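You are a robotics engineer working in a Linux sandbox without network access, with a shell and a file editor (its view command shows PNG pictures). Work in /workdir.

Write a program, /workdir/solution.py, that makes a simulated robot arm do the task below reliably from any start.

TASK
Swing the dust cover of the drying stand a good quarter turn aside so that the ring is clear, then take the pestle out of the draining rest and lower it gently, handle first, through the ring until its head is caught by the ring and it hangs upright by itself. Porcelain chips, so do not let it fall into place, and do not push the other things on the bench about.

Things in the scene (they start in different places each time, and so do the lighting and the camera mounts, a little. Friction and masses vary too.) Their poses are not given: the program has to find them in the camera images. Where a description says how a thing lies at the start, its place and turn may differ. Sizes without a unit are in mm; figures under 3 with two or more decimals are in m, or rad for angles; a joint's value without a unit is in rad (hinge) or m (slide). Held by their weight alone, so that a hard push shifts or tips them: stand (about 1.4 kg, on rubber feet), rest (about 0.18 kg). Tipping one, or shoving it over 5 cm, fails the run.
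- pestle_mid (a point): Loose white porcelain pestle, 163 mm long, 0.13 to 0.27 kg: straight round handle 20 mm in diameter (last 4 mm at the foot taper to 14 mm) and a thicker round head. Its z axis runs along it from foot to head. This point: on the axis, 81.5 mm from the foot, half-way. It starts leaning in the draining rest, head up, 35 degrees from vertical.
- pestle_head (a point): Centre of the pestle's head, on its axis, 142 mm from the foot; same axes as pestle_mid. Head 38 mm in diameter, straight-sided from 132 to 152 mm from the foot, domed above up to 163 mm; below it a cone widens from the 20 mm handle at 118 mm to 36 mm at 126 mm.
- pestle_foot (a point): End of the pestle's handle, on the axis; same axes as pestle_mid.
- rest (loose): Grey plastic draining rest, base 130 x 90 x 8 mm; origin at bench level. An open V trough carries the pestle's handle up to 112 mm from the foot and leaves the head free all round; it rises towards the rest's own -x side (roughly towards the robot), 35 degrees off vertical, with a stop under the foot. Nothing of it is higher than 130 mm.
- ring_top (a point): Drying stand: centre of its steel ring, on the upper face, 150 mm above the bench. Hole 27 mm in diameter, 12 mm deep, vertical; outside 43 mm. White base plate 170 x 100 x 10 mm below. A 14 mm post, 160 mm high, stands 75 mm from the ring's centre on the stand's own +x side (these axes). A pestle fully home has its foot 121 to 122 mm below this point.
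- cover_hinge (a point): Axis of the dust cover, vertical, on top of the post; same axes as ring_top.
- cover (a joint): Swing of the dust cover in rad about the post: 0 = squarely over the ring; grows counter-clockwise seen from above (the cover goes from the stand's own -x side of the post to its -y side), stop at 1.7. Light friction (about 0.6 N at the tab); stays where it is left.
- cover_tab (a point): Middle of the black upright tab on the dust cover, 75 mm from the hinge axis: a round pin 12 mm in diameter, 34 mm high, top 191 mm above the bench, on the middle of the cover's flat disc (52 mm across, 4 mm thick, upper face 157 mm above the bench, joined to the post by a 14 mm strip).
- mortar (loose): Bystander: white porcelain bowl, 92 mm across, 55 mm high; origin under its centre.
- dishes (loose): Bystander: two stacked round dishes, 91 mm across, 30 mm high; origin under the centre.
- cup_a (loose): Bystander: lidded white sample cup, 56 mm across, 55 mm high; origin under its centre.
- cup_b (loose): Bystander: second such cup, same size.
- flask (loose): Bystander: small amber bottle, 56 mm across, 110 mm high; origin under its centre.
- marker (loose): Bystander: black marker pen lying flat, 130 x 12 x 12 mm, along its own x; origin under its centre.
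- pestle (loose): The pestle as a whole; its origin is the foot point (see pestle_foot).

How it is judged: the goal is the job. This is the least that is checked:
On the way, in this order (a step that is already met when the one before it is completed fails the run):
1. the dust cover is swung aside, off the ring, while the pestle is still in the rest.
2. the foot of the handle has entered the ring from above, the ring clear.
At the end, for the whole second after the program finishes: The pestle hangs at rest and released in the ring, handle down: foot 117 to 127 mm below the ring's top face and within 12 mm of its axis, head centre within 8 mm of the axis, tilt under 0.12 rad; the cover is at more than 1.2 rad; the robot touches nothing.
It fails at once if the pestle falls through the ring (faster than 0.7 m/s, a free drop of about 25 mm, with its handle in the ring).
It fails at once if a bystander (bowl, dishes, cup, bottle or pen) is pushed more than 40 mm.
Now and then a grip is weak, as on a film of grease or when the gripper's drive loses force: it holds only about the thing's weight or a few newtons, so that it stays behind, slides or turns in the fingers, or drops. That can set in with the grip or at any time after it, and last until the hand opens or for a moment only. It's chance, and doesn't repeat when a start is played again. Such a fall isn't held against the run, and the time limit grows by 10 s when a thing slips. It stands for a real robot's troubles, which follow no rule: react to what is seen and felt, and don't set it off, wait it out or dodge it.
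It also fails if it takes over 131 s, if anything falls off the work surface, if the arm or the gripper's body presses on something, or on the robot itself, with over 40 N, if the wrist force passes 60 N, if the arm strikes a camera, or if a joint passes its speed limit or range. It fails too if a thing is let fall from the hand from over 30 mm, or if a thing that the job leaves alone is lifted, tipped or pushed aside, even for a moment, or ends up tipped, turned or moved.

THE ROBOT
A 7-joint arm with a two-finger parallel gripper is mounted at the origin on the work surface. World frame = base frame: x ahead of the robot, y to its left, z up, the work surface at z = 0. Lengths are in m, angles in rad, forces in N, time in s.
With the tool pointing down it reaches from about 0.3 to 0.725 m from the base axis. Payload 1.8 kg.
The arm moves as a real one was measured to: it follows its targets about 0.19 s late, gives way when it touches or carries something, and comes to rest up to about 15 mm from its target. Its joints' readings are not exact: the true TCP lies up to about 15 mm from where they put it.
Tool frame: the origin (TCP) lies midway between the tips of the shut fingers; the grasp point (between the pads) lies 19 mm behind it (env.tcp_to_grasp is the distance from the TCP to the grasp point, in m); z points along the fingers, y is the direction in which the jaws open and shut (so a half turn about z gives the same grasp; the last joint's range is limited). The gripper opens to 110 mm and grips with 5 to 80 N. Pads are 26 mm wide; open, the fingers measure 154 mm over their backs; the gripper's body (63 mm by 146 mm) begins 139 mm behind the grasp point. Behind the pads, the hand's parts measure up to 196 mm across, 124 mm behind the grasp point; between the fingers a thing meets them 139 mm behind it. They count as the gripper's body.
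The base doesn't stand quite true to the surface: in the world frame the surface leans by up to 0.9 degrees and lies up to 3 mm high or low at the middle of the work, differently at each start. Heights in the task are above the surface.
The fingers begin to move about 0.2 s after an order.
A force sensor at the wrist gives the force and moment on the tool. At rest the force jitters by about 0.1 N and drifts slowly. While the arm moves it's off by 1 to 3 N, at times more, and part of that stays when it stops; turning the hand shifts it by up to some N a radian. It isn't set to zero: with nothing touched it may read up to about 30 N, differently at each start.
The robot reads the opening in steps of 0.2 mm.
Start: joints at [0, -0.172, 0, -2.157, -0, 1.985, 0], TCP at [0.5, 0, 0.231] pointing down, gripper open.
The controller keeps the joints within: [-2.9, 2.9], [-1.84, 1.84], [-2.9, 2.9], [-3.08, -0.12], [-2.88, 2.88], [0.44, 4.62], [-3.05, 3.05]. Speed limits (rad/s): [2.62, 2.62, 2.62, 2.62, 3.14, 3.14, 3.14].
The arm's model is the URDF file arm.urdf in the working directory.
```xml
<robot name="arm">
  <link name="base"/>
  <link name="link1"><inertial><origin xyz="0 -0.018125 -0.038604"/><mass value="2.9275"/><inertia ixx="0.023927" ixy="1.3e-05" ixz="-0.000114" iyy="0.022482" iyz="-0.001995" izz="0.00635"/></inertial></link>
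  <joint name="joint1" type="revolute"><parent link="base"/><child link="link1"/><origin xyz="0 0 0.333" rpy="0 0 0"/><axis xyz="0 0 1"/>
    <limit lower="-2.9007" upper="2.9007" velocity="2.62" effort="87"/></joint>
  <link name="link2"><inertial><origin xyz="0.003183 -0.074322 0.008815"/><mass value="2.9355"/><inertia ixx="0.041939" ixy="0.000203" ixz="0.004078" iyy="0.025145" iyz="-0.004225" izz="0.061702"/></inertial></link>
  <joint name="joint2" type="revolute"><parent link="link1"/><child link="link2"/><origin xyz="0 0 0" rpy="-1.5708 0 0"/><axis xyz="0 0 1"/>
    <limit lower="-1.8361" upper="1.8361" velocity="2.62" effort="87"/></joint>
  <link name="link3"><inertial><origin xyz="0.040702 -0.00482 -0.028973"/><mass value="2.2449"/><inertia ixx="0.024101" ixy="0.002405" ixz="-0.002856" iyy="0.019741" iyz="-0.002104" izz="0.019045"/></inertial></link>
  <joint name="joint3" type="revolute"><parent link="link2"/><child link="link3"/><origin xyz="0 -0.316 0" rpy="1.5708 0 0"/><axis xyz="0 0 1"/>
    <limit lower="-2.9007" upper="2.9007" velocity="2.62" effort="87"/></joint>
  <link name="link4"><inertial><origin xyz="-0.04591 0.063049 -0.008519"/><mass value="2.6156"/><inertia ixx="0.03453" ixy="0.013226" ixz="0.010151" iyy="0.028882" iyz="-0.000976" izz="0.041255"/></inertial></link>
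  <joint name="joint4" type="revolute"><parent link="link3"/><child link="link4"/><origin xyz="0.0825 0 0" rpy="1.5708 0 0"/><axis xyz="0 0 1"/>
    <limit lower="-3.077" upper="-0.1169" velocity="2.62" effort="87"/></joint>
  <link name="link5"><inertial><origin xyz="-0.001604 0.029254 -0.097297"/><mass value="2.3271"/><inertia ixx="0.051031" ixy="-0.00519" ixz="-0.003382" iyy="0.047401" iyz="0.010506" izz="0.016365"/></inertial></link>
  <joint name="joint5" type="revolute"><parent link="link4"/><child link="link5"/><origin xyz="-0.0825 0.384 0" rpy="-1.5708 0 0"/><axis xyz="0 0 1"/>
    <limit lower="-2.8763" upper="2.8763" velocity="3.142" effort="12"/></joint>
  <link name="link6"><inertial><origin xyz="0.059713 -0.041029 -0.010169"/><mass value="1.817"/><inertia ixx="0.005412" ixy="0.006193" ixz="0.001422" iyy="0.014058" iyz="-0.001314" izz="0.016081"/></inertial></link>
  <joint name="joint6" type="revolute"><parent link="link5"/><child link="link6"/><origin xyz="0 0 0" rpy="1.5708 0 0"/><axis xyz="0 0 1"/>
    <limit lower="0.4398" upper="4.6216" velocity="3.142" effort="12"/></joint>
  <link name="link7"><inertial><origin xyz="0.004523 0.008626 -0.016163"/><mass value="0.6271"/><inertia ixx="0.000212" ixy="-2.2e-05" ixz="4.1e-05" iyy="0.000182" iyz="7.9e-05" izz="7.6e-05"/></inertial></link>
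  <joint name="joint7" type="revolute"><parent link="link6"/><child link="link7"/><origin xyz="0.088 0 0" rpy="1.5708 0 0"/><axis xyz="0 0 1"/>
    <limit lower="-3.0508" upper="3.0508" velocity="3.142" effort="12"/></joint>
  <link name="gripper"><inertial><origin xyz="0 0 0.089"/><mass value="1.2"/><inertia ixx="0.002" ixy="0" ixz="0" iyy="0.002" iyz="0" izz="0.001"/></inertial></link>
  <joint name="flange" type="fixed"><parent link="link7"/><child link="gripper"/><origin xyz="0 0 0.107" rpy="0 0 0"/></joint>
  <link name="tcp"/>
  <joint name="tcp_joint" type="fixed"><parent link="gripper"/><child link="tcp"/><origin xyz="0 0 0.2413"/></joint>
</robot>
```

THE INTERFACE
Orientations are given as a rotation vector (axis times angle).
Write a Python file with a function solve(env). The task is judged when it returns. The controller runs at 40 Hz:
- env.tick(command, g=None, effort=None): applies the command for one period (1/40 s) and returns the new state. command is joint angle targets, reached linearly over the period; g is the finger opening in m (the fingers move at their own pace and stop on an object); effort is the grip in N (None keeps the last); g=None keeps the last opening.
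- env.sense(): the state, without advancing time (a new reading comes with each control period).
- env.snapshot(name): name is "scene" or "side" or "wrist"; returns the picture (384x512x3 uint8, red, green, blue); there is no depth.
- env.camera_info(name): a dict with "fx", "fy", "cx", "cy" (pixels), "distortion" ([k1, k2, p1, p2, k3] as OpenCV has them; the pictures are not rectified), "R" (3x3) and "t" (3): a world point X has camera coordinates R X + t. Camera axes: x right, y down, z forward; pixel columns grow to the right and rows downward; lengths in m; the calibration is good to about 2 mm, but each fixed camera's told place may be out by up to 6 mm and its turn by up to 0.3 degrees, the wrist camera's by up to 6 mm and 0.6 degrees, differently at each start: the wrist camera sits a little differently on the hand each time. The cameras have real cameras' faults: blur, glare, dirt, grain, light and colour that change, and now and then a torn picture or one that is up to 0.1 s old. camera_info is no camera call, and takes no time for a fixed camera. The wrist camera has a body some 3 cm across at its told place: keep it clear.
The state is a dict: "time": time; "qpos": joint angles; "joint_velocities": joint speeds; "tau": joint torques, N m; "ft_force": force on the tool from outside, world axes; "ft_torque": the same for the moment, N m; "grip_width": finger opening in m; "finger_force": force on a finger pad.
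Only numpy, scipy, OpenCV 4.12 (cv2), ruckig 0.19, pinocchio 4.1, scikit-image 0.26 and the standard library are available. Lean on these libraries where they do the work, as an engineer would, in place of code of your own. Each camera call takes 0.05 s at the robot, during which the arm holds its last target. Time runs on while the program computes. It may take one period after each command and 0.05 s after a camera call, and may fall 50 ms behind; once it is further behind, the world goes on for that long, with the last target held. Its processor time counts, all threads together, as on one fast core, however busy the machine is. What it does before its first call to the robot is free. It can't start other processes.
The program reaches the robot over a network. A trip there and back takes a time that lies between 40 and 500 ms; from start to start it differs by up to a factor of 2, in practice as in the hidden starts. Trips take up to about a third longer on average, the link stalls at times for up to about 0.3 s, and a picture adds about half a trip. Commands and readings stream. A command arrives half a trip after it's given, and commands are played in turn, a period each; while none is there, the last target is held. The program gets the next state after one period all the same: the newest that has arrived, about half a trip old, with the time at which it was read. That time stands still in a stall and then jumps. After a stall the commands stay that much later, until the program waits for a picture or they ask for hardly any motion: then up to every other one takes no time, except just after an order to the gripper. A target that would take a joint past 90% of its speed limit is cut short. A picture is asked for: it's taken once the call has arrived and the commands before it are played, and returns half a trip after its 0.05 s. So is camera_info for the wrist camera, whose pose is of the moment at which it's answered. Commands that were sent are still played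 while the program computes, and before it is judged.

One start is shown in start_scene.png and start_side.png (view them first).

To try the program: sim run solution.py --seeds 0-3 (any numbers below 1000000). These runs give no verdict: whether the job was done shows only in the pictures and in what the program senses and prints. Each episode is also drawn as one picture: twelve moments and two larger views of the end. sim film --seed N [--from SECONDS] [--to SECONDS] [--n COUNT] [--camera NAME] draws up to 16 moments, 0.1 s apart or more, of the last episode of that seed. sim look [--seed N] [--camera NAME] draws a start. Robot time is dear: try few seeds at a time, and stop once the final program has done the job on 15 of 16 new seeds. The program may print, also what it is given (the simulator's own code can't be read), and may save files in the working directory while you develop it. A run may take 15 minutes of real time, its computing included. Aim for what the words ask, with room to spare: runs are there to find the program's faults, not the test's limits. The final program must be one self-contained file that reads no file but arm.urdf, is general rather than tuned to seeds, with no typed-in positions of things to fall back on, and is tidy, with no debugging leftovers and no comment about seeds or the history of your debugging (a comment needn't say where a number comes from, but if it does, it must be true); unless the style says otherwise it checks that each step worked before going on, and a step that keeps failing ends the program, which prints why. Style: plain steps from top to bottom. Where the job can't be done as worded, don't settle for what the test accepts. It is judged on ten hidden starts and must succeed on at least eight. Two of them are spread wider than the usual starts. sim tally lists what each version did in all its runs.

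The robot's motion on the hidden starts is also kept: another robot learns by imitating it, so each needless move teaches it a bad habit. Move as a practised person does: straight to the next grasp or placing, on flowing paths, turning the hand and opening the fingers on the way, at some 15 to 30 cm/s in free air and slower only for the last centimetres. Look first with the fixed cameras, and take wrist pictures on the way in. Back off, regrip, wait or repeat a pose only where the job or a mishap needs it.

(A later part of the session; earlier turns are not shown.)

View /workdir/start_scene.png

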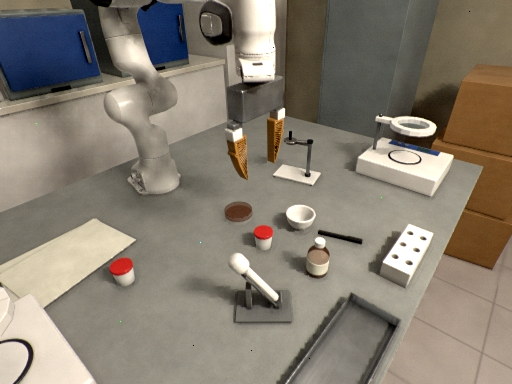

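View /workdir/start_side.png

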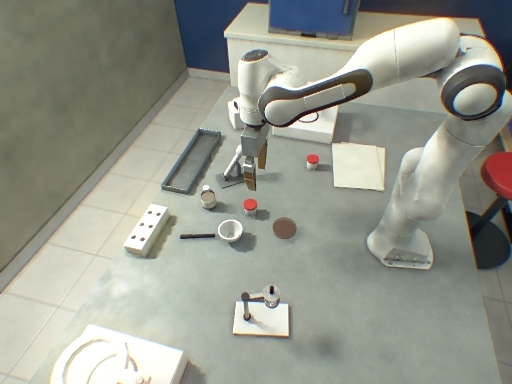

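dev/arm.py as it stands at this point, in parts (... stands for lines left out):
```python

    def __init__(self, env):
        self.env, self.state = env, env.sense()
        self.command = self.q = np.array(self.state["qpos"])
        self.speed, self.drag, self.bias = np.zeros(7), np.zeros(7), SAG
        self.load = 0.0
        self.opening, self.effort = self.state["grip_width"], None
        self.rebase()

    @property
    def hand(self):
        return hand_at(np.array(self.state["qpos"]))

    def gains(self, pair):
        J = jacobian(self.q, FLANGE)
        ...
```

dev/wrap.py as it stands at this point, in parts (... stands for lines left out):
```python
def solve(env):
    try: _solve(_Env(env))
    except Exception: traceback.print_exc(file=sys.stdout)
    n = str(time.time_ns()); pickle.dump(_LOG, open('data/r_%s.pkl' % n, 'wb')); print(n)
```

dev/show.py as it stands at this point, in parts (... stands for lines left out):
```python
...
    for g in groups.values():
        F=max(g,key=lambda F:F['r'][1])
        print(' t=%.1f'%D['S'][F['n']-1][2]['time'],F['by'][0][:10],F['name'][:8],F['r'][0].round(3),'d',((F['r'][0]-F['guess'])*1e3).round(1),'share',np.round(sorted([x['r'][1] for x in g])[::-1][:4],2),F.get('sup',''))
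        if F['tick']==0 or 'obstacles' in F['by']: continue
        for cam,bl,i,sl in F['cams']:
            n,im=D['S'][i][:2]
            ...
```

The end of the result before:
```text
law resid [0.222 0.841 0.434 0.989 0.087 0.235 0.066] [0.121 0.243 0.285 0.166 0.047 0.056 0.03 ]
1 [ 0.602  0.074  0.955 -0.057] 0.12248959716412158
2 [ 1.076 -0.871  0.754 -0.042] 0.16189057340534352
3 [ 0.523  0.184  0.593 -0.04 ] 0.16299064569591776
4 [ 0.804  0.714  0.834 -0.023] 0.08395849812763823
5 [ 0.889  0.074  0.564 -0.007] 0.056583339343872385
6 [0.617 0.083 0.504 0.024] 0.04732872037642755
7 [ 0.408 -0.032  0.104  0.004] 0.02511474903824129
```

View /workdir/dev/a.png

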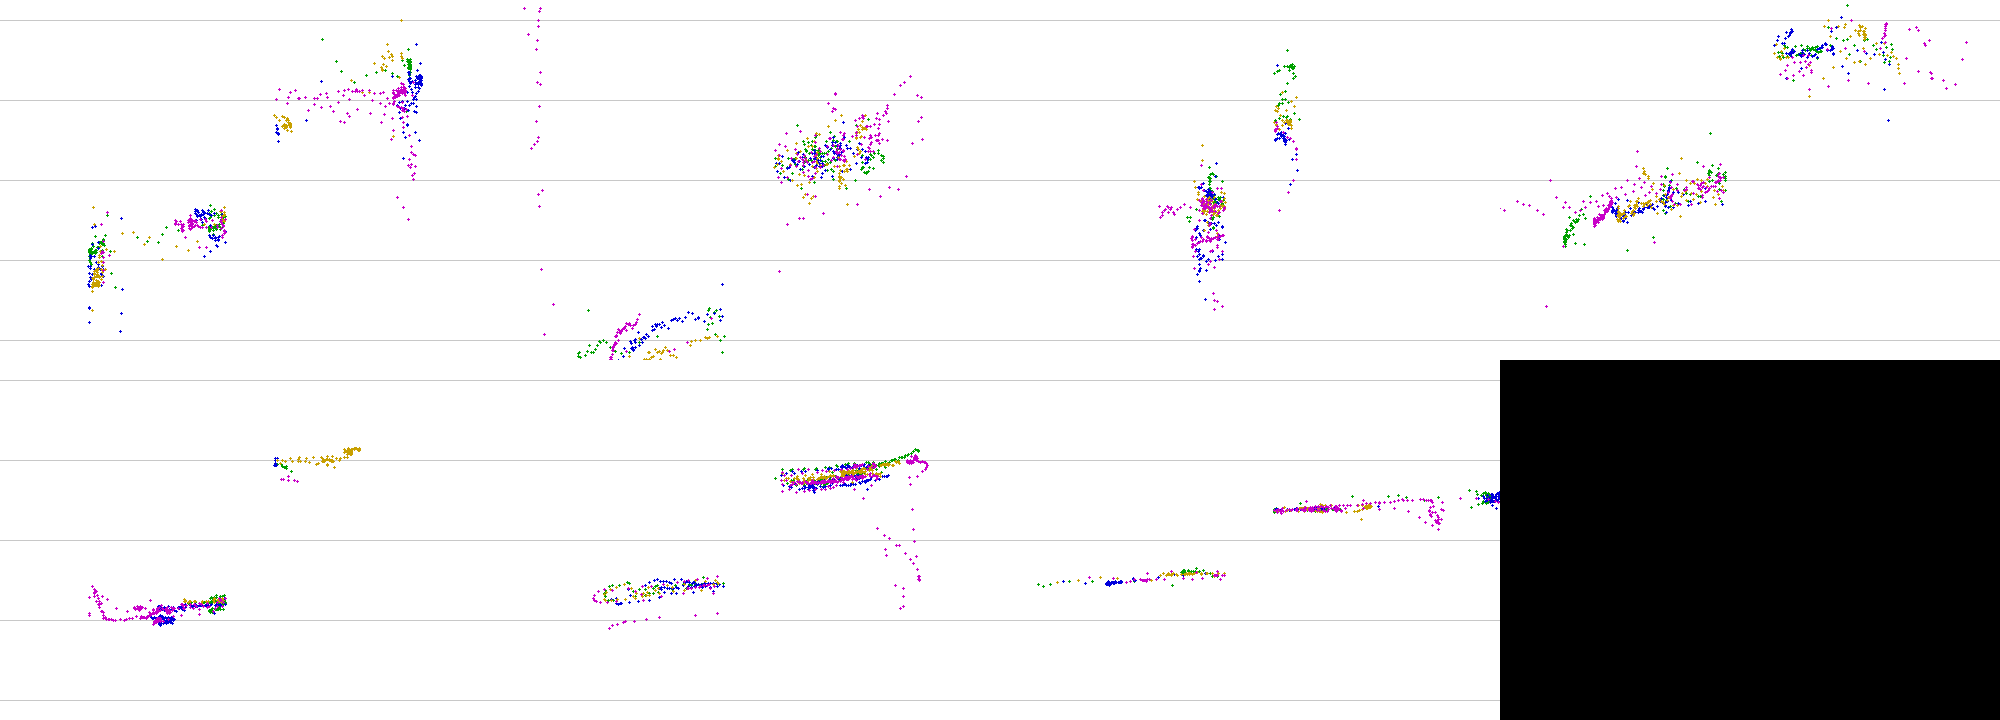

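```bash
cd /workdir; python - <<'E'
s=open('solution.py').read()
def R(a,b,n=1):
    global s
    assert s.count(a)>=1,a
    s=s.replace(a,b)
R("""np.diag([4, 6, 5, 5, 3, 2, 1])""","np.diag([4.9, 6.75, 5.6, 5.8, 3.55, 2.5, 1.1])")
R("[0.78, 0.85, 0.70, 0.85, 0.86, 0.60, 0.39]","[0.62, 1.05, 0.55, 0.80, 0.89, 0.62, 0.41]")
R("[0.0, -0.65, 0.1, 0.72, 0.1, 0.2, 0.0]","[0.07, -0.87, 0.18, 0.72, 0.07, 0.08, -0.03]")
R("0.27, 0.12, 0.045, 0.012, 1.4","0.27, 0.12, 0.035, 0.009, 1.4")
R("                score = score + view.rough_score(u / w, v / w,","                w = np.maximum(w, 0.01)\n                score = score + view.rough_score(u / w, v / w,")
R("""        self.force = np.array(self.state["ft_force"])
        self.rebase()""","""        self.force, self.grip = np.array(self.state["ft_force"]), 0.0
        self.relax()
        self.drag = np.clip(-SAG / FRICTION, -1, 1)""")
R('''    def gains(self, pair):''','''    @property
    def holding(self):
        return self.load > 0 and self.width > self.grip - 0.009

    def gains(self, pair):''')
R('''        self.relax()
        spare = self.gains(SPRINGS) @ (self.command - self.q) - SAG - self.load * jacobian(self.q)[2]
        self.drag = np.clip(spare / FRICTION, -1, 1)
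        self.bias = SAG + np.clip(spare - self.drag * FRICTION, -0.5, 0.5)
''','''        self.q = np.array(self.state["qpos"])
        spare = self.gains(SPRINGS) @ (self.command - self.q) - self.load * jacobian(self.q)[2] - FRICTION * self.drag
        self.bias = np.clip(spare, SAG - 0.8, SAG + 0.8)

    def settle(self):
        """After a halt: wait until the readings have caught up, then stop pressing."""
        self.wait(0.4)
        self.wait(1.0, until=lambda: abs(self.state["joint_velocities"]).max() < 0.02)
        self.relax()
''')
a=s.index("    def move(self, *legs"); b=s.index("# ---------------------------------------------------------------- choosing")
s=s[:a]+'''    def move(self, *legs, stop=lambda: False, limit=20.0):
        """Run along the legs. Brakes and returns True if stop() holds; a force over `limit` is a mishap."""
        path, openings = self.plan(legs)
        free = self.force
        for k, q in enumerate(path):
            self.opening = openings.get(k, self.opening)
            self.step(q)
            bumped = np.linalg.norm(self.force - free) > limit
            if bumped or stop():
                for at in k + np.cumsum(np.linspace(1, 0, 7)[1:]):
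                    self.step(np.array([np.interp(at, np.arange(len(path)), joint) for joint in path.T]))
                if bumped:
                    self.settle()
                    raise Mishap("the hand met something")
                return True
        return False


# ---------------------------------------------------------------- choosing the grasp
STAND_OFF, HOVER = 0.075, 0.028

# The pestle's pose in the hand's frame, the fingers' opening, the joints to look from, and the pestle's
# yaw over the ring (None for a grasp by the handle, which cannot go into the ring).
Grasp = namedtuple("Grasp", "held opening look yaw")


def tilt_of(stand):
    return turn(*stand[3:6]) @ turn(-stand[3])


def levelled(stand, hand):
    """The stand is upright: a tilt seen from the wrist comes from the joints' readings. This puts it where it
    truly lies from the TCP, and keeps the tilt, by which the hand must seem to lean to be upright."""
    return np.r_[hand[:3, 3] + tilt_of(stand).T @ (stand[:3] - hand[:3, 3]), stand[3:]]


def hand_by_stand(stand, relative):
    hand = frame(stand[:3], turn(stand[3])) @ relative
    return frame(hand[:3, 3], tilt_of(stand) @ hand[:3, :3])


def hand_at_tab(stand, swing, height):
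    """The hand astride the cover's tab, with its fingertips this far above the ring."""
    return hand_by_stand(stand, frame([POST_X, 0, 0], turn(swing)) @ frame([-POST_X, 0, height]))


def hand_over_ring(stand, held, yaw, foot_height):
    """The hand holding the pestle on the ring's axis, with its foot this far above the ring."""
    pestle = frame((HEAD_AT + foot_height) * UP, turn(yaw - stand[3]))
    return hand_by_stand(stand, pestle @ np.linalg.inv(pose_frame(held)))


def hand_on_pestle(pestle, held, roll=0.0):
    return pose_frame(pestle) @ frame([0, 0, 0], turn(roll)) @ np.linalg.inv(pose_frame(held))


def held_pose(slant, depth, below_head=0.0):
    """The pestle at a slant to the fingers, with the point `below_head` on its axis `depth` behind their tips."""
    return np.r_[depth * UP + below_head * turn(0, -slant)[:, 2], 0, -slant, 0]


def best_yaw(stand, held, hand, offsets):
    """The way to face at the ring that is easiest to reach from this hand frame: (cost, yaw)."""
    options = []
    for yaw in np.arctan2(hand[1, 0], hand[0, 0]) + np.array(offsets):
        over = hand_over_ring(stand, held, yaw, HOVER)
        cost = posture(over)[1] + posture(shifted(over, -0.15 * UP))[1]
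        options.append((cost + 0.6 * (error(over, hand)[3:] ** 2).sum(), yaw))
    return min(options)


def grasp_in_rest(pestle, stand):
    """Take the head from above, with the hand a little more upright than the pestle."""
    swing, options = np.arctan2(stand[1], stand[0]) - np.arctan2(pestle[1], pestle[0]), []
    for slant in np.radians([12, 24, 0, 35]):
        held = held_pose(slant, 0.012 if slant < 0.3 else 0.010)
        hand = hand_on_pestle(pestle, held)
        look, cost = posture(backed(hand, STAND_OFF))
        more, yaw = best_yaw(stand, held, hand, [0, swing / 2, swing, swing - 1.3, swing + 1.3])
        options.append((cost + more + 2 * abs(slant - 0.2), Grasp(held, 0.064, look, yaw)))
        if cost + more < 1:
            break
    cost, grasp = min(options, key=lambda option: option[0])
    if np.isinf(cost):
        raise Failure("the arm cannot reach both the pestle and the ring")
    return grasp


def obstacles(views, stand, rest):
    """The loose things on the bench, as upright cylinders (x, y, radius, height)."""
    S, R = pose_frame(stand), rest_frame(rest)
    found = [(*transform(S, [x, 0, 0])[:2], 0.022, 0.165) for x in (0, 0.04, POST_X)]
    found += [(*hand_at_tab(stand, swing=stand[6], height=0)[:2, 3], 0.026, 0.191)]
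    found += [(*transform(S, [x, 0, 0])[:2], 0.055, 0.01) for x in (-0.01, 0.03, 0.07)]
    found += [(*transform(R, [x, 0, 0])[:2], 0.02, height) for x, height in ((-0.03, 0.13), (0, 0.085), (0.03, 0.045))]
    found += [(*transform(R, [x, 0, 0])[:2], 0.05, 0.008) for x in (-0.025, 0.025)]

    def places(parts, yaws):
        poses, sigma = [[0, 0, 0, yaw, 0, 0] for yaw in yaws], [0.006, 0.006, 0.003, 0.08, 1e-6, 1e-6]
        return [pose for pose, _ in find(lambda p: placed(pose_frame(p), parts), poses, sigma, views, keep=5)]

    for parts, radius, height, count in ((DISHES, 0.046, 0.03, 1), (MORTAR, 0.046, 0.055, 1),
                                         (FLASK, 0.028, 0.11, 1), (CUP, 0.028, 0.055, 2)):
        for pose in places(parts, [0]):
            if count and all(np.hypot(pose[0] - x, pose[1] - y) > 0.035 for x, y, *_ in found):
                found.append((*pose[:2], radius, height))
                count -= 1
    marker = pose_frame(places(MARKER, np.arange(0, np.pi, 0.25))[0])
    return np.array(found + [(*transform(marker, [x, 0, 0])[:2], 0.01, 0.012) for x in np.linspace(-0.06, 0.06, 7)])


def gap(points, things):
    beside = np.linalg.norm(points[:, None, :2] - things[:, :2], axis=2) - things[:, 2]
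    return np.maximum(beside, points[:, None, 2] - things[:, 3]).min()


def clearance(hand, opening, things):
    """The least gap between the gripper and these things on its way in to this frame."""
    body = box((-32, 0, 32), np.linspace(-98, 98, 7), (143, 180, 240))
    camera, wrist = box((55, 92), (-32, 4), (203, 240)), lathe(0, (245, 55), (300, 60), (360, 70))[::2]
    points = np.vstack([vertices_of(gripper_parts(opening)[:2]), body, camera, wrist])
    return gap(np.vstack([transform(backed(hand, back), points) for back in np.linspace(0, STAND_OFF, 7)]), things)


def grasp_on_bench(pestle, stand, things):
    """Take a fallen pestle by the head, the hand leaning along it; where that is cramped, by the handle."""
    by_head = [(held_pose(slant, 0.010), roll, 0.054) for roll in (0, -0.3, 0.3) for slant in (0.75, 0.92)]
    by_handle = [(held_pose(-pestle[4] - lean, 0.009, below), roll, 0.036)
                 for lean in (0, 0.4, -0.4) for roll in (0, -0.3, 0.3) for below in (0.045, 0.07, 0.095, 0.12)]
    for room in (0.01, 0.003, -0.005, -0.02):
        for choices in (by_head, by_handle):
            for held, roll, opening in choices:
                hand = hand_on_pestle(pestle, held, roll)
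                if clearance(hand, opening, things) < room:
                    continue
                look, cost = posture(backed(hand, STAND_OFF))
                if cost + posture(hand)[1] + posture(shifted(hand, 0.16 * UP))[1] > 15:
                    continue
                if choices is by_handle:
                    return Grasp(held, opening, look, None)
                cost, yaw = best_yaw(stand, held, hand, np.linspace(-np.pi, np.pi, 10, endpoint=False))
                if np.isfinite(cost):
                    return Grasp(held, opening, look, yaw)
    raise Failure("the pestle has fallen where the arm cannot take it")


def clear_place(pestle, stand, things):
    """A pose close by in which the pestle can lie with room to take it by the head."""
    options = []
    for reach in np.arange(0.38, 0.59, 0.04):
        for bearing in np.arange(-0.7, 0.71, 0.1):
            for yaw in bearing + np.array([-1.2, -0.6, 0, 0.6, 1.2]):
                pose = np.r_[reach * turn(bearing)[:2, 0], stand[2] - RING_HEIGHT + LYING_HEIGHT, yaw, -LYING_LEAN, 0]
                axis = transform(pose_frame(pose), np.outer(np.linspace(-HEAD_AT, 0, 6), UP))
                room = min(gap(axis * [1, 1, 0], things) - 0.025, 0.04)
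                if room > 0.01:
                    room = min(room, clearance(hand_on_pestle(pose, held_pose(0.75, 0.010)), 0.054, things))
                effort = np.linalg.norm(pose[:2] - pestle[:2]) + 0.05 * abs(wrap(yaw - pestle[3]))
                options.append((effort - 20 * room, pose))
    return min(options, key=lambda option: option[0])[1]


# ---------------------------------------------------------------- the steps of the job
TRIES = 5
SWING, CAGE = 1.62, 0.024
GRIP_FORCE, WEIGHT = 40, 2.0


'''+s[s.index("def survey("):]
a=s.index("def look_at_cover(")
s=s[:a]+'''def look_at_cover(arm, cameras, stand):
    above = hand_at_tab(stand, stand[6], 0.075)
    arm.move(Arch(posture(above)[0], max(above[2, 3], arm.hand[2, 3]) + 0.005, CAGE + 0.012))
    stand, _ = cameras.refine("stand", stand_model, stand, [0.01, 0.012, 0.006, 0.03, 0.014, 0.014, 0.06], 0.4)
    return levelled(stand, arm.hand)


def swing_cover(arm, stand, onward):
    """Lower the fingers loosely round the tab, walk it round the post, and go on along the leg `onward`."""
    end = SWING + (CAGE / 2 - 0.006) / POST_X
    arm.move(Line(hand_at_tab(stand, stand[6], 0.05), CAREFUL, CAGE),
             *[Line(hand_at_tab(stand, swing, 0.02), 0.11) for swing in np.linspace(stand[6], end, 14)],
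             Line(hand_at_tab(stand, end, 0.055), 0.16), onward, limit=10.0)


def cover_swing(cameras, stand):
    """How far the cover is swung, as a fixed camera sees it."""
    sigma = [0.006, 0.006, 0.004, 0.02, 0.005, 0.005, 0.15]
    for name in cameras.nearest_first(stand) * 2:
        view = cameras.fixed(name)
        for swings in ([SWING], np.arange(0.1, 1.7, 0.3)):
            fits = [fit(stand_model, np.r_[stand[:4], 0, 0, swing], sigma, [view]) for swing in swings]
            tab, share, swing = max((view.support(stand_model(pose)[-1:]), share, pose[6]) for pose, share in fits)
            if share > 0.3 and tab > 0.22:
                return swing
    raise Failure("the fixed cameras do not show the cover")


def take_pestle(arm, cameras, pestle, grasp, in_rest):
    """From the place to look from: see the pestle exactly, go in, and grip it."""
    if in_rest:
        pestle, _ = cameras.refine("pestle", rest_model, pestle, [0.009, 0.009, 0.005, 0.04, 0.012, 0.012], 0.27)
    else:
        pestle, _ = cameras.refine("pestle", pestle_model, pestle, [0.009, 0.009, 0.004, 0.06, 0.03, 1e-6], 0.35)
    # The pestle is round, so the hand may keep the roll about it that it has.
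    facing = pose_frame(pestle)[:3, :3].T @ arm.hand[:3, 1]
    hand = hand_on_pestle(pestle, grasp.held, np.arctan2(-facing[0], facing[1]))
    arm.move(Line(backed(hand, 0.04), CAREFUL), Line(hand, 0.09), limit=8.0)
    for _ in range(2):
        arm.opening, arm.effort = 0.0, GRIP_FORCE
        firm = arm.wait(1.4, until=lambda: arm.state["finger_force"] > 0.7 * GRIP_FORCE)
        if arm.width < (0.012 if grasp.yaw is None else 0.031):
            raise Mishap("the fingers missed the pestle")
        if firm:
            arm.load, arm.grip = WEIGHT, arm.width
            return
        print("The grip is weak; gripping again.")
        arm.opening = grasp.opening
        arm.wait(1.2, until=lambda: arm.width > grasp.opening - 0.008)
    raise Mishap("the fingers get no firm hold of the pestle")


def check_hold(arm):
    if not arm.holding:
        raise Mishap("the pestle slipped out of the fingers")


def move_pestle(arm, *legs, stop=lambda: False):
    stopped = arm.move(*legs, stop=lambda: not arm.holding or stop(), limit=30.0)
    check_hold(arm)
    return stopped


def lift(arm, height):
    return Line(shifted(hand_at(arm.q), 0.02 * UP), CAREFUL), Line(shifted(hand_at(arm.q), height * UP), FAST)


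def set_down(arm, legs, seat):
    """Run along legs that end near the frame `seat`, and feel on down until the pestle's weight is taken.
    False if something stops it well short of there."""
    free, landing = arm.force, []

    def short():
        return arm.hand[2, 3] - seat[2, 3]

    def touches():
        if short() > 0.012:
            return arm.force[2] - free[2] > 4.5 or np.linalg.norm((arm.force - free)[:2]) > 5
        landing.append(arm.force[2])
        return arm.force[2] - min(free[2], np.median(landing)) > WEIGHT + 0.6

    if not move_pestle(arm, *legs, Line(shifted(seat, 0.004 * UP), SLOW), Line(shifted(seat, -0.014 * UP), TOUCH), stop=touches):
        arm.wait(0.5, until=touches)
    if short() < 0.012:
        arm.relax()
    else:
        arm.settle()
    return short() < 0.025


def lay_pestle(arm, grasp, place):
    """Carry the pestle by its handle to a clear place and lay it on the bench."""
    seat = hand_on_pestle(place, grasp.held)
    move_pestle(arm, *lift(arm, 0.16), Arch(posture(shifted(seat, 0.12 * UP))[0], 0.3), Line(shifted(seat, 0.04 * UP), FAST))
    arm.wait(0.6)
    if not set_down(arm, [], seat):
        raise Failure("something is in the way of laying the pestle down")


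def carry_to_ring(arm, stand, grasp, in_rest):
    """Lift the pestle clear and bring it upright over the ring."""
    over = hand_over_ring(stand, grasp.held, grasp.yaw, HOVER)
    move_pestle(arm, *lift(arm, 0.06 if in_rest else 0.2), Arch(posture(over)[0], over[2, 3] + 0.075))


def look_at_ring(arm, cameras, stand, held, doubtful):
    """See exactly where the ring is and how the pestle sits in the fingers."""
    view = cameras.wrist()
    check_hold(arm)
    hand = arm.hand

    def held_model(pose):
        return placed(hand, pestle_model(pose))

    seen, _ = fit(held_model, held, [0.0025, 0.0005, 0.004, 1e-6, 0.025, 0.008], [view])
    handle, head = held_model(seen)
    clear = view.support([handle, (head[0], UNSEEN)]) > 0.33
    blockers, view.blockers = view.blockers, view.blockers + placed(np.eye(4), [handle, head], UNSEEN)
    stand, share = fit(stand_model, stand, [0.007, 0.007, 0.005, 0.025, 0.01, 0.01, 0.06], [view])
    view.blockers = blockers
    if clear and share > 0.4 and not doubtful:
        return levelled(stand, hand), seen

    # The pestle may have turned or slid, or the view is poor: add the fixed cameras, each lined up on the stand.
    views = []
    for fixed in cameras.both():
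        there, share = fit(stand_model, np.r_[stand[:4], 0, 0, stand[6]], [0.01, 0.01, 0.005, 0.02, 0.004, 0.004, 0.05], [fixed])
        if share > 0.38:
            fixed.camera, fixed.slack = pose_frame(stand) @ np.linalg.inv(pose_frame(there)) @ fixed.camera, 2.5
            views.append(fixed)
    check_hold(arm)
    if not clear:
        fits = [fit(held_model, held + [0, 0, 0, 0, turned, 0], [0.004, 0.0005, 0.005, 1e-6, 0.08, 0.015], [view] + views)
                for turned in np.arange(-0.2, 0.7 - held[4], 0.2)]
        seen, _ = max(fits, key=lambda f: f[1])
    both, share = fit(lambda p: stand_model(p[:7]) + held_model(p[7:]), np.r_[stand, seen],
                      [0.004, 0.004, 0.004, 0.01, 0.006, 0.006, 0.03, 0.002, 0.0005, 0.002, 1e-6, 0.02, 0.005], [view] + views)
    if share < 0.3:
        raise Failure("the cameras do not show the ring and the pestle over it")
    return levelled(both[:7], hand), both[7:]


def hang_pestle(arm, cameras, stand, grasp):
    """From over the ring: line the pestle up, thread its foot, and lower it until the ring carries it."""
    held, doubtful = grasp.held, grasp.held[4] < -0.65

    def at(foot_height):
        return hand_over_ring(stand, held, grasp.yaw, foot_height)

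    def foot_height():
        return arm.hand[2, 3] - at(0)[2, 3]

    for _ in range(TRIES):
        stand, held = look_at_ring(arm, cameras, stand, held, doubtful)
        if stand[6] < 1.25:
            raise Failure("the cover is back over the ring")
        off = error(at(HOVER), arm.hand)
        if np.linalg.norm(off[3:]) > 0.1 or np.linalg.norm(off[:2]) > 0.015 or foot_height() < 0.01:
            move_pestle(arm, Line(at(HOVER), CAREFUL))
            continue
        run_down = Line(at(0.016 - HANG_DEPTH), CAREFUL)
        if set_down(arm, [Line(at(0.012), 0.06), Line(at(-0.018), SLOW), run_down], at(-HANG_DEPTH)):
            return stand
        if foot_height() < -0.01 and set_down(arm, [run_down], at(-HANG_DEPTH)):
            return stand
        print("The pestle stuck on its way into the ring; lifting it to look again.")
        move_pestle(arm, Line(shifted(hand_at(arm.q), (HOVER - foot_height()) * UP), CAREFUL))
        doubtful = True
    raise Failure("the pestle will not go into the ring")


def let_go(arm, opening, height=0.0):
    """Open the fingers and draw back from whatever is between them, to at least this height."""
    arm.opening, arm.load = opening, 0.0
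    arm.wait(1.5, until=lambda: arm.width > opening - 0.012)
    away = backed(hand_at(arm.q), 0.06)
    arm.move(Line(away, 0.18), Line(shifted(away, max(height - away[2, 3], 0) * UP), FAST))


def hanging_pose(stand):
    return np.r_[stand[:3] + (HEAD_AT - HANG_DEPTH) * UP, 0, 0, 0]


def hangs(view, stand):
    """Whether the wrist camera sees the pestle's head sitting on the ring."""
    pose, share = fit(lambda p: pestle_model(p)[1:], hanging_pose(stand), [0.003] * 3 + [1e-6, 0.02, 0.02], [view])
    return share > 0.3 and np.linalg.norm((pose - hanging_pose(stand))[:3]) < 0.011


def search_pestle(arm, cameras, stand, rest, first_views):
    """Where the pestle is now ("ring", "rest" or "bench"), its pose, and the fixed cameras' views."""
    flat, propped = [(LYING_HEIGHT, 0)], [(0.04, 0.15), (0.022, -0.2), (0.07, 0.4)]
    for lies, need in ((flat, 0.27), (flat + propped, 0.18)):
        wrist, views = cameras.wrist(slack=6.0), cameras.both()
        options = [(*fit(pestle_model, pose, [0.004, 0.004, 0.003, 0.03, 0.02, 0.02], [wrist] + views), where)
                   for pose, where in ((hanging_pose(stand), "ring"), (rest, "rest"))]
        if max(share for _, share, _ in options) < 0.36:
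            # Only edges that were not there at the start can be the fallen pestle's.
            changes = [copy(view) for view in views]
            for view, first in zip(changes, first_views):
                view.maps = view.maps - np.minimum(view.maps, first.maps)
            poses = [[0, 0, z, yaw, raised - LYING_LEAN, 0] for z, raised in lies for yaw in np.arange(-3.1, 3.1, 0.26)]
            fits = find(pestle_model, poses, [0.008, 0.008, 0.006, 0.12, 0.06, 1e-6], [wrist] + changes, keep=6)
            options.append((*fits[0], "bench"))
        pose, share, where = max(options, key=lambda option: option[1])
        if share > need:
            return where, pose, views
        if lies is flat:
            arm.move(Arch(posture(frame([0.45, 0, 0.4]))[0], 0.4, 0.1))
    raise Failure("the cameras do not show where the pestle has gone")


def do_job(arm, cameras):
    # 1. Look.
    stand, rest, first_views = survey(cameras)
    cameras.calibrate_wrist()
    grasp = grasp_in_rest(rest, stand)

    # 2. Swing the cover aside, go on to the pestle, and see that the cover is aside.
    for attempt in range(TRIES):
        try:
            rough, stand = stand, look_at_cover(arm, cameras, stand)
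            if attempt == 0:
                # The joints' readings and the fixed cameras disagree a little: from here on, go by the joints.
                cameras.frames = {name: shifted(T, stand[:3] - rough[:3]) for name, T in cameras.frames.items()}
                rest[:3] += stand[:3] - rough[:3]
            look = nudge(grasp.look, backed(hand_on_pestle(rest, grasp.held), STAND_OFF))
            swing_cover(arm, stand, Arch(look, stand[2] + 0.115, grasp.opening))
            stand[6] = cover_swing(cameras, stand)
            if stand[6] > 1.4:
                break
            print(f"The cover stands at only {stand[6]:.2f} rad.")
        except Mishap as mishap:
            print(f"At the cover: {mishap}.")
            let_go(arm, 0.05, stand[2] + 0.09)
            stand[6] = cover_swing(cameras, stand)
    else:
        raise Failure("the cover will not swing aside")

    # 3. Take the pestle to the ring, lower it in, let go, and see that it hangs.
    where, pestle, things = "rest", rest, None
    for _ in range(TRIES):
        try:
            take_pestle(arm, cameras, pestle, grasp, where == "rest")
            if grasp.yaw is None:
                pestle = clear_place(pestle, stand, things)
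                lay_pestle(arm, grasp, pestle)
                let_go(arm, grasp.opening)
                grasp = grasp_on_bench(pestle, stand, things)
                arm.move(Arch(grasp.look, 0.11, grasp.opening))
                continue
            carry_to_ring(arm, stand, grasp, where == "rest")
            stand = hang_pestle(arm, cameras, stand, grasp)
            let_go(arm, 0.06)
            if hangs(cameras.wrist(), stand):
                return
            print("The pestle is not seen hanging in the ring.")
        except Mishap as mishap:
            if arm.holding:
                raise Failure(f"{mishap}, with the pestle in hand")
            print(f"With the pestle: {mishap}.")
            arm.load = 0.0
            if hand_at(arm.q)[2, 3] < stand[2] + 0.08:
                let_go(arm, grasp.opening, stand[2] + 0.09)

        # 4. After a mishap, find the pestle again and go back to it.
        where, pestle, views = search_pestle(arm, cameras, stand, rest, first_views)
        print(f"The pestle is now at the {where}.")
        if where == "ring":
            return
        if where == "rest":
            grasp = grasp_in_rest(pestle, stand)
            arm.move(Arch(grasp.look, max(arm.hand[2, 3], stand[2] + 0.09), grasp.opening))
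        else:
            things = obstacles(views, stand, rest)
            grasp = grasp_on_bench(pestle, stand, things)
            arm.move(Arch(grasp.look, 0.36, grasp.opening))
    raise Failure("the pestle keeps going astray")


'''+s[s.index("def solve(env)"):]
R("from collections import namedtuple\n","from collections import namedtuple\nfrom copy import copy\n")
a=s.index("    def refine(self"); b=s.index("# ---------------------------------------------------------------- arm")
s=s[:a]+'''    def refine(self, what, model, guess, sigma, need):
        """A thing's pose from a wrist picture."""
        for widen in (1.0, 1.4, 1.8):
            pose, share = fit(model, guess, widen * np.array(sigma), [self.wrist()])
            if share > need:
                return pose
        raise Mishap(f"the wrist camera does not show the {what} where it should be")


'''+s[b:]
R("stand, _ = cameras.refine","stand = cameras.refine"); R("pestle, _ = cameras.refine","pestle = cameras.refine")
open('solution.py','w').write(s)

s=open('dev/wrap.py').read()
a=s.index("_lower = "); b=s.index("def solve")
s=s[:a]+'''_sd = set_down
def set_down(arm, legs, seat):
    k = len(_LOG['L']); f0 = arm.force
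    r = _sd(arm, legs, seat)
    F = np.array([x[2]['ft_force'] for x in _LOG['L'][k:]]) - f0
    P = np.array([(hand_at(x[2]['qpos'])[:3, 3] - seat[:3, 3]) * 1e3 for x in _LOG['L'][k:]])
    i = np.argmin(abs(P[:, 2] - 122))
    print('  seat', r, 'entry', P[i, :2].round(1), 'end', P[-1].round(1), 'F entry', abs(F[P[:, 2] > 90]).max(0).round(1) if P[0, 2] > 90 else '', 'Fmax', abs(F).max(0).round(1))
    return r
'''+s[b:]
s=s.replace("pickle.dump(_LOG","ff = [(x[2]['time'], x[2]['finger_force'], x[2]['grip_width']) for a, x in zip(_LOG['L'], _LOG['L'][1:]) if x[3] == 0 and a[2]['finger_force'] > 36 and x[2]['finger_force'] <= 36]; ff and print('  force dips', np.round(ff, 3).tolist()); pickle.dump(_LOG")
open('dev/wrap.py','w').write(s)
s=open('dev/show.py').read().replace("'obstacles' in F['by']","'places' in F['by']").replace("if F['tick']==0 or 'places' in F['by']: continue","if F['tick']==0 or 'places' in F['by'] or os.environ.get('ONLY','') not in ' '.join(F['by']): continue").replace("size=330","size=300")
open('dev/show.py','w').write(s)
E
sh dev/build.sh; sh dev/run.sh 3-6; ONLY=look_at_ring python dev/show.py 3 4 5 6 | grep -v genexpr
```

View /workdir/dev/a.png

```text
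seed 3: ran (23.12 s, 1.26 s of it while the program computed)
  peaks (forces smoothed over 0.04 s; joint_speed as a share of its limit): {'wrist_N': 4.58, 'joint_speed': 0.46}
  printed:
      seat True entry [ 0.8 -0.3] end [-0.6  2.6 -4.3] F entry [0.9 2.9 2. ] Fmax [1.3 2.9 4. ]
    The cover is aside and the pestle hangs in the ring.
    1799221578283552602
seed 4: ran (26.44 s, 1.43 s of it while the program computed)
  peaks (forces smoothed over 0.04 s; joint_speed as a share of its limit): {'wrist_N': 4.88, 'joint_speed': 0.47}
  printed:
      seat True entry [0.2 0.3] end [ 0.1  0.4 -0.8] F entry [1.6 0.7 3.6] Fmax [2.2 2.2 3.9]
    The cover is aside and the pestle hangs in the ring.
    1799221621406303250
seed 5: ran (22.88 s, 1.37 s of it while the program computed)
  peaks (forces smoothed over 0.04 s; joint_speed as a share of its limit): {'wrist_N': 3.62, 'joint_speed': 0.45}
  printed:
      seat True entry [ 0.  -0.3] end [-1.   3.  -1.3] F entry [1.1 3.2 3. ] Fmax [1.4 3.2 3.4]
    The cover is aside and the pestle hangs in the ring.
    1799221576892677162
seed 6: ran (24.54 s, 1.37 s of it while the program computed)
  peaks (forces smoothed over 0.04 s; joint_speed as a share of its limit): {'wrist_N': 4.96, 'joint_speed': 0.45}
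  printed:
      seat True entry [ 0.8 -0.3] end [-2.9  1.6 -3.2] F entry [1.  1.8 1.2] Fmax [1.7 3.1 3.8]
    The cover is aside and the pestle hangs in the ring.
    1799221583992514490
seed 3 drawn, picture: /workdir/pics/film_40_3.png
seed 4 drawn, picture: /workdir/pics/film_40_4.png
seed 5 drawn, picture: /workdir/pics/film_40_5.png
seed 6 drawn, picture: /workdir/pics/film_40_6.png
4 run
seed 3
 t=2.3 calibrate_ <lambda> [-0.001  0.001 -0.003 -0.001 -0.001 -0.002] d [-0.5  0.6 -2.8 -0.8 -1.4 -1.8] share [0.67] 
 t=4.2 refine stand_mo [ 0.538  0.201  0.149  0.073 -0.033 -0.012  0.184] d [  7.5  -6.8  -0.2   3.2 -27.  -13.5 -20.6] share [0.67] 
 t=9.1 cover_swin stand_mo [ 0.536  0.203  0.15   0.067 -0.003  0.002  1.559] d [  0.2   1.    0.5  -6.   -2.6   2.  -61.3] share [0.6] [0.37]
 t=9.6 refine rest_mod [ 0.5   -0.371  0.142 -0.038 -0.618 -0.011] d [ -5.1  -5.2  -1.8   4.9  -7.5 -13.3] share [0.45] 
 t=15.5 look_at_ri held_mod [-0.001  0.     0.006  0.    -0.22   0.007] d [ -0.5   0.3  -6.3   0.  -10.2   6.7] share [0.58] [0.62]
 t=15.5 look_at_ri stand_mo [ 0.54   0.197  0.148  0.065 -0.034 -0.013  1.571] d [ 3.8 -4.9 -0.8 -8.2 -0.9 -0.7 12.1] share [0.64] 
 t=21.6 hangs <lambda> [ 0.535  0.2    0.165 -0.     0.012 -0.001] d [ 0.8  1.1 -4.1 -0.  11.9 -1. ] share [0.59] 
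seed 4
 t=2.6 calibrate_ <lambda> [-0.001 -0.002  0.004 -0.006  0.001 -0.002] d [-1.2 -1.9  3.7 -6.3  1.4 -1.8] share [0.65] 
 t=4.6 refine stand_mo [ 0.56  -0.169  0.153 -0.381 -0.003 -0.03   0.242] d [  6.  -16.6   1.8  -4.1  -5.4 -25.4   9.3] share [0.63] 
 t=9.9 cover_swin stand_mo [ 0.561 -0.168  0.154 -0.375  0.002 -0.005  1.572] d [  0.   -0.2   1.3   5.7   1.7  -5.1 -48.1] share [0.63] [0.44]
 t=10.7 refine rest_mod [ 0.457  0.164  0.149 -0.59  -0.623 -0.003] d [  8.3   9.8  -2.4  12.  -11.7  -2.6] share [0.45] 
 t=15.7 look_at_ri held_mod [-0.001 -0.     0.015  0.    -0.205  0.003] d [-0.5 -0.1  2.9  0.   4.   3.4] share [0.21] [0.04]
 t=15.7 look_at_ri stand_mo [ 0.559 -0.174  0.153 -0.392 -0.007 -0.031  1.59 ] d [ -2.3  -6.5   0.1 -11.9  -4.   -1.3  18.2] share [0.63] 
 t=17.0 look_at_ri stand_mo [ 0.56  -0.166  0.153 -0.38   0.001 -0.004  1.579] d [  0.9   7.6  -0.   12.6   0.9  -4.  -10.6] share [0.62 0.58] 
 t=17.0 look_at_ri held_mod [-0.004  0.     0.011  0.     0.099  0.002] d [ -4.2   0.   -1.3   0.  108.6   1.9] share [0.4  0.37 0.33 0.32] 
 t=17.0 look_at_ri <lambda> [ 0.559 -0.174  0.153 -0.392 -0.006 -0.032  1.59  -0.004 -0.     0.011  0.     0.101  0.001] d [ 0.1  0.1  0.   0.   0.4 -1.  -0.2  0.2 -0.   0.4  0.   2.1 -0.6] share [0.6] 
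 t=18.6 look_at_ri held_mod [-0.005  0.     0.01   0.     0.108 -0.001] d [-0.5  0.2 -1.5  0.   6.2 -2.6] share [0.47] [0.42]
 t=18.6 look_at_ri stand_mo [ 0.561 -0.171  0.153 -0.386 -0.003 -0.027  1.587] d [ 1.3 -2.1  0.4  6.9  3.2  5.2 -2.5] share [0.67] 
 t=24.9 hangs <lambda> [ 0.562 -0.167  0.172 -0.     0.004 -0.005] d [-0.2 -0.  -1.3 -0.   4.  -4.9] share [0.44] 
seed 5
 t=2.5 calibrate_ <lambda> [ 0.    -0.004  0.001  0.003  0.002  0.003] d [ 0.4 -3.6  0.9  2.6  1.9  3. ] share [0.69] 
 t=4.8 refine stand_mo [ 0.418  0.285  0.154 -0.195 -0.014  0.007  0.295] d [ 10.9  -7.1   2.1  -0.2 -15.3   4.8 -32. ] share [0.64] 
 t=9.3 cover_swin stand_mo [ 0.417  0.286  0.155 -0.195  0.     0.003  1.604] d [  0.2   0.9   1.7  -0.5   0.1   3.3 -16.1] share [0.59] [0.47]
 t=9.9 refine rest_mod [ 0.515 -0.237  0.141 -0.847 -0.607  0.008] d [-3.4 -1.6 -5.7 -5.6  2.5  5.8] share [0.44] 
 t=15.6 look_at_ri held_mod [-0.004  0.     0.01   0.    -0.218  0.007] d [-3.7  0.2 -2.5  0.  -8.8  7.4] share [0.62] [0.7]
 t=15.6 look_at_ri stand_mo [ 0.419  0.282  0.152 -0.203 -0.016  0.006  1.602] d [ 2.  -2.9 -1.4 -8.9 -2.  -1.3 -1.4] share [0.57] 
 t=21.4 hangs <lambda> [ 0.415  0.286  0.169 -0.     0.001  0.01 ] d [-0.8  3.6 -3.8 -0.   1.4 10.2] share [0.43] 
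seed 6
 t=2.7 calibrate_ <lambda> [ 0.002  0.002 -0.004 -0.001 -0.003 -0.002] d [ 1.6  1.8 -4.  -1.1 -2.8 -2.4] share [0.62] 
 t=4.9 refine stand_mo [ 0.386 -0.219  0.153 -0.112  0.011 -0.025  0.302] d [ -1.  -11.5   1.3  -2.6   9.7 -24.   22.1] share [0.56] 
 t=10.0 cover_swin stand_mo [ 0.386 -0.215  0.154 -0.114 -0.    -0.002  1.567] d [ -0.8   2.    0.5  -1.1  -0.4  -2.3 -52.7] share [0.62] [0.34]
 t=10.7 refine rest_mod [ 0.461  0.318  0.151 -0.027 -0.613  0.001] d [ 9.8  8.9  0.8 17.9 -1.9  1.3] share [0.33] 
 t=16.5 look_at_ri held_mod [-0.004  0.     0.009  0.    -0.218  0.002] d [-4.3  0.1 -3.1  0.  -8.7  2. ] share [0.38] [0.5]
 t=16.5 look_at_ri stand_mo [ 0.386 -0.224  0.153 -0.116  0.009 -0.022  1.591] d [-1.2 -6.6 -0.5 -3.6 -1.4  2.7 24.2] share [0.59] 
 t=23.1 hangs <lambda> [ 0.385 -0.22   0.171 -0.     0.008 -0.006] d [-2.9  0.4 -2.9 -0.   7.6 -6. ] share [0.41]
```

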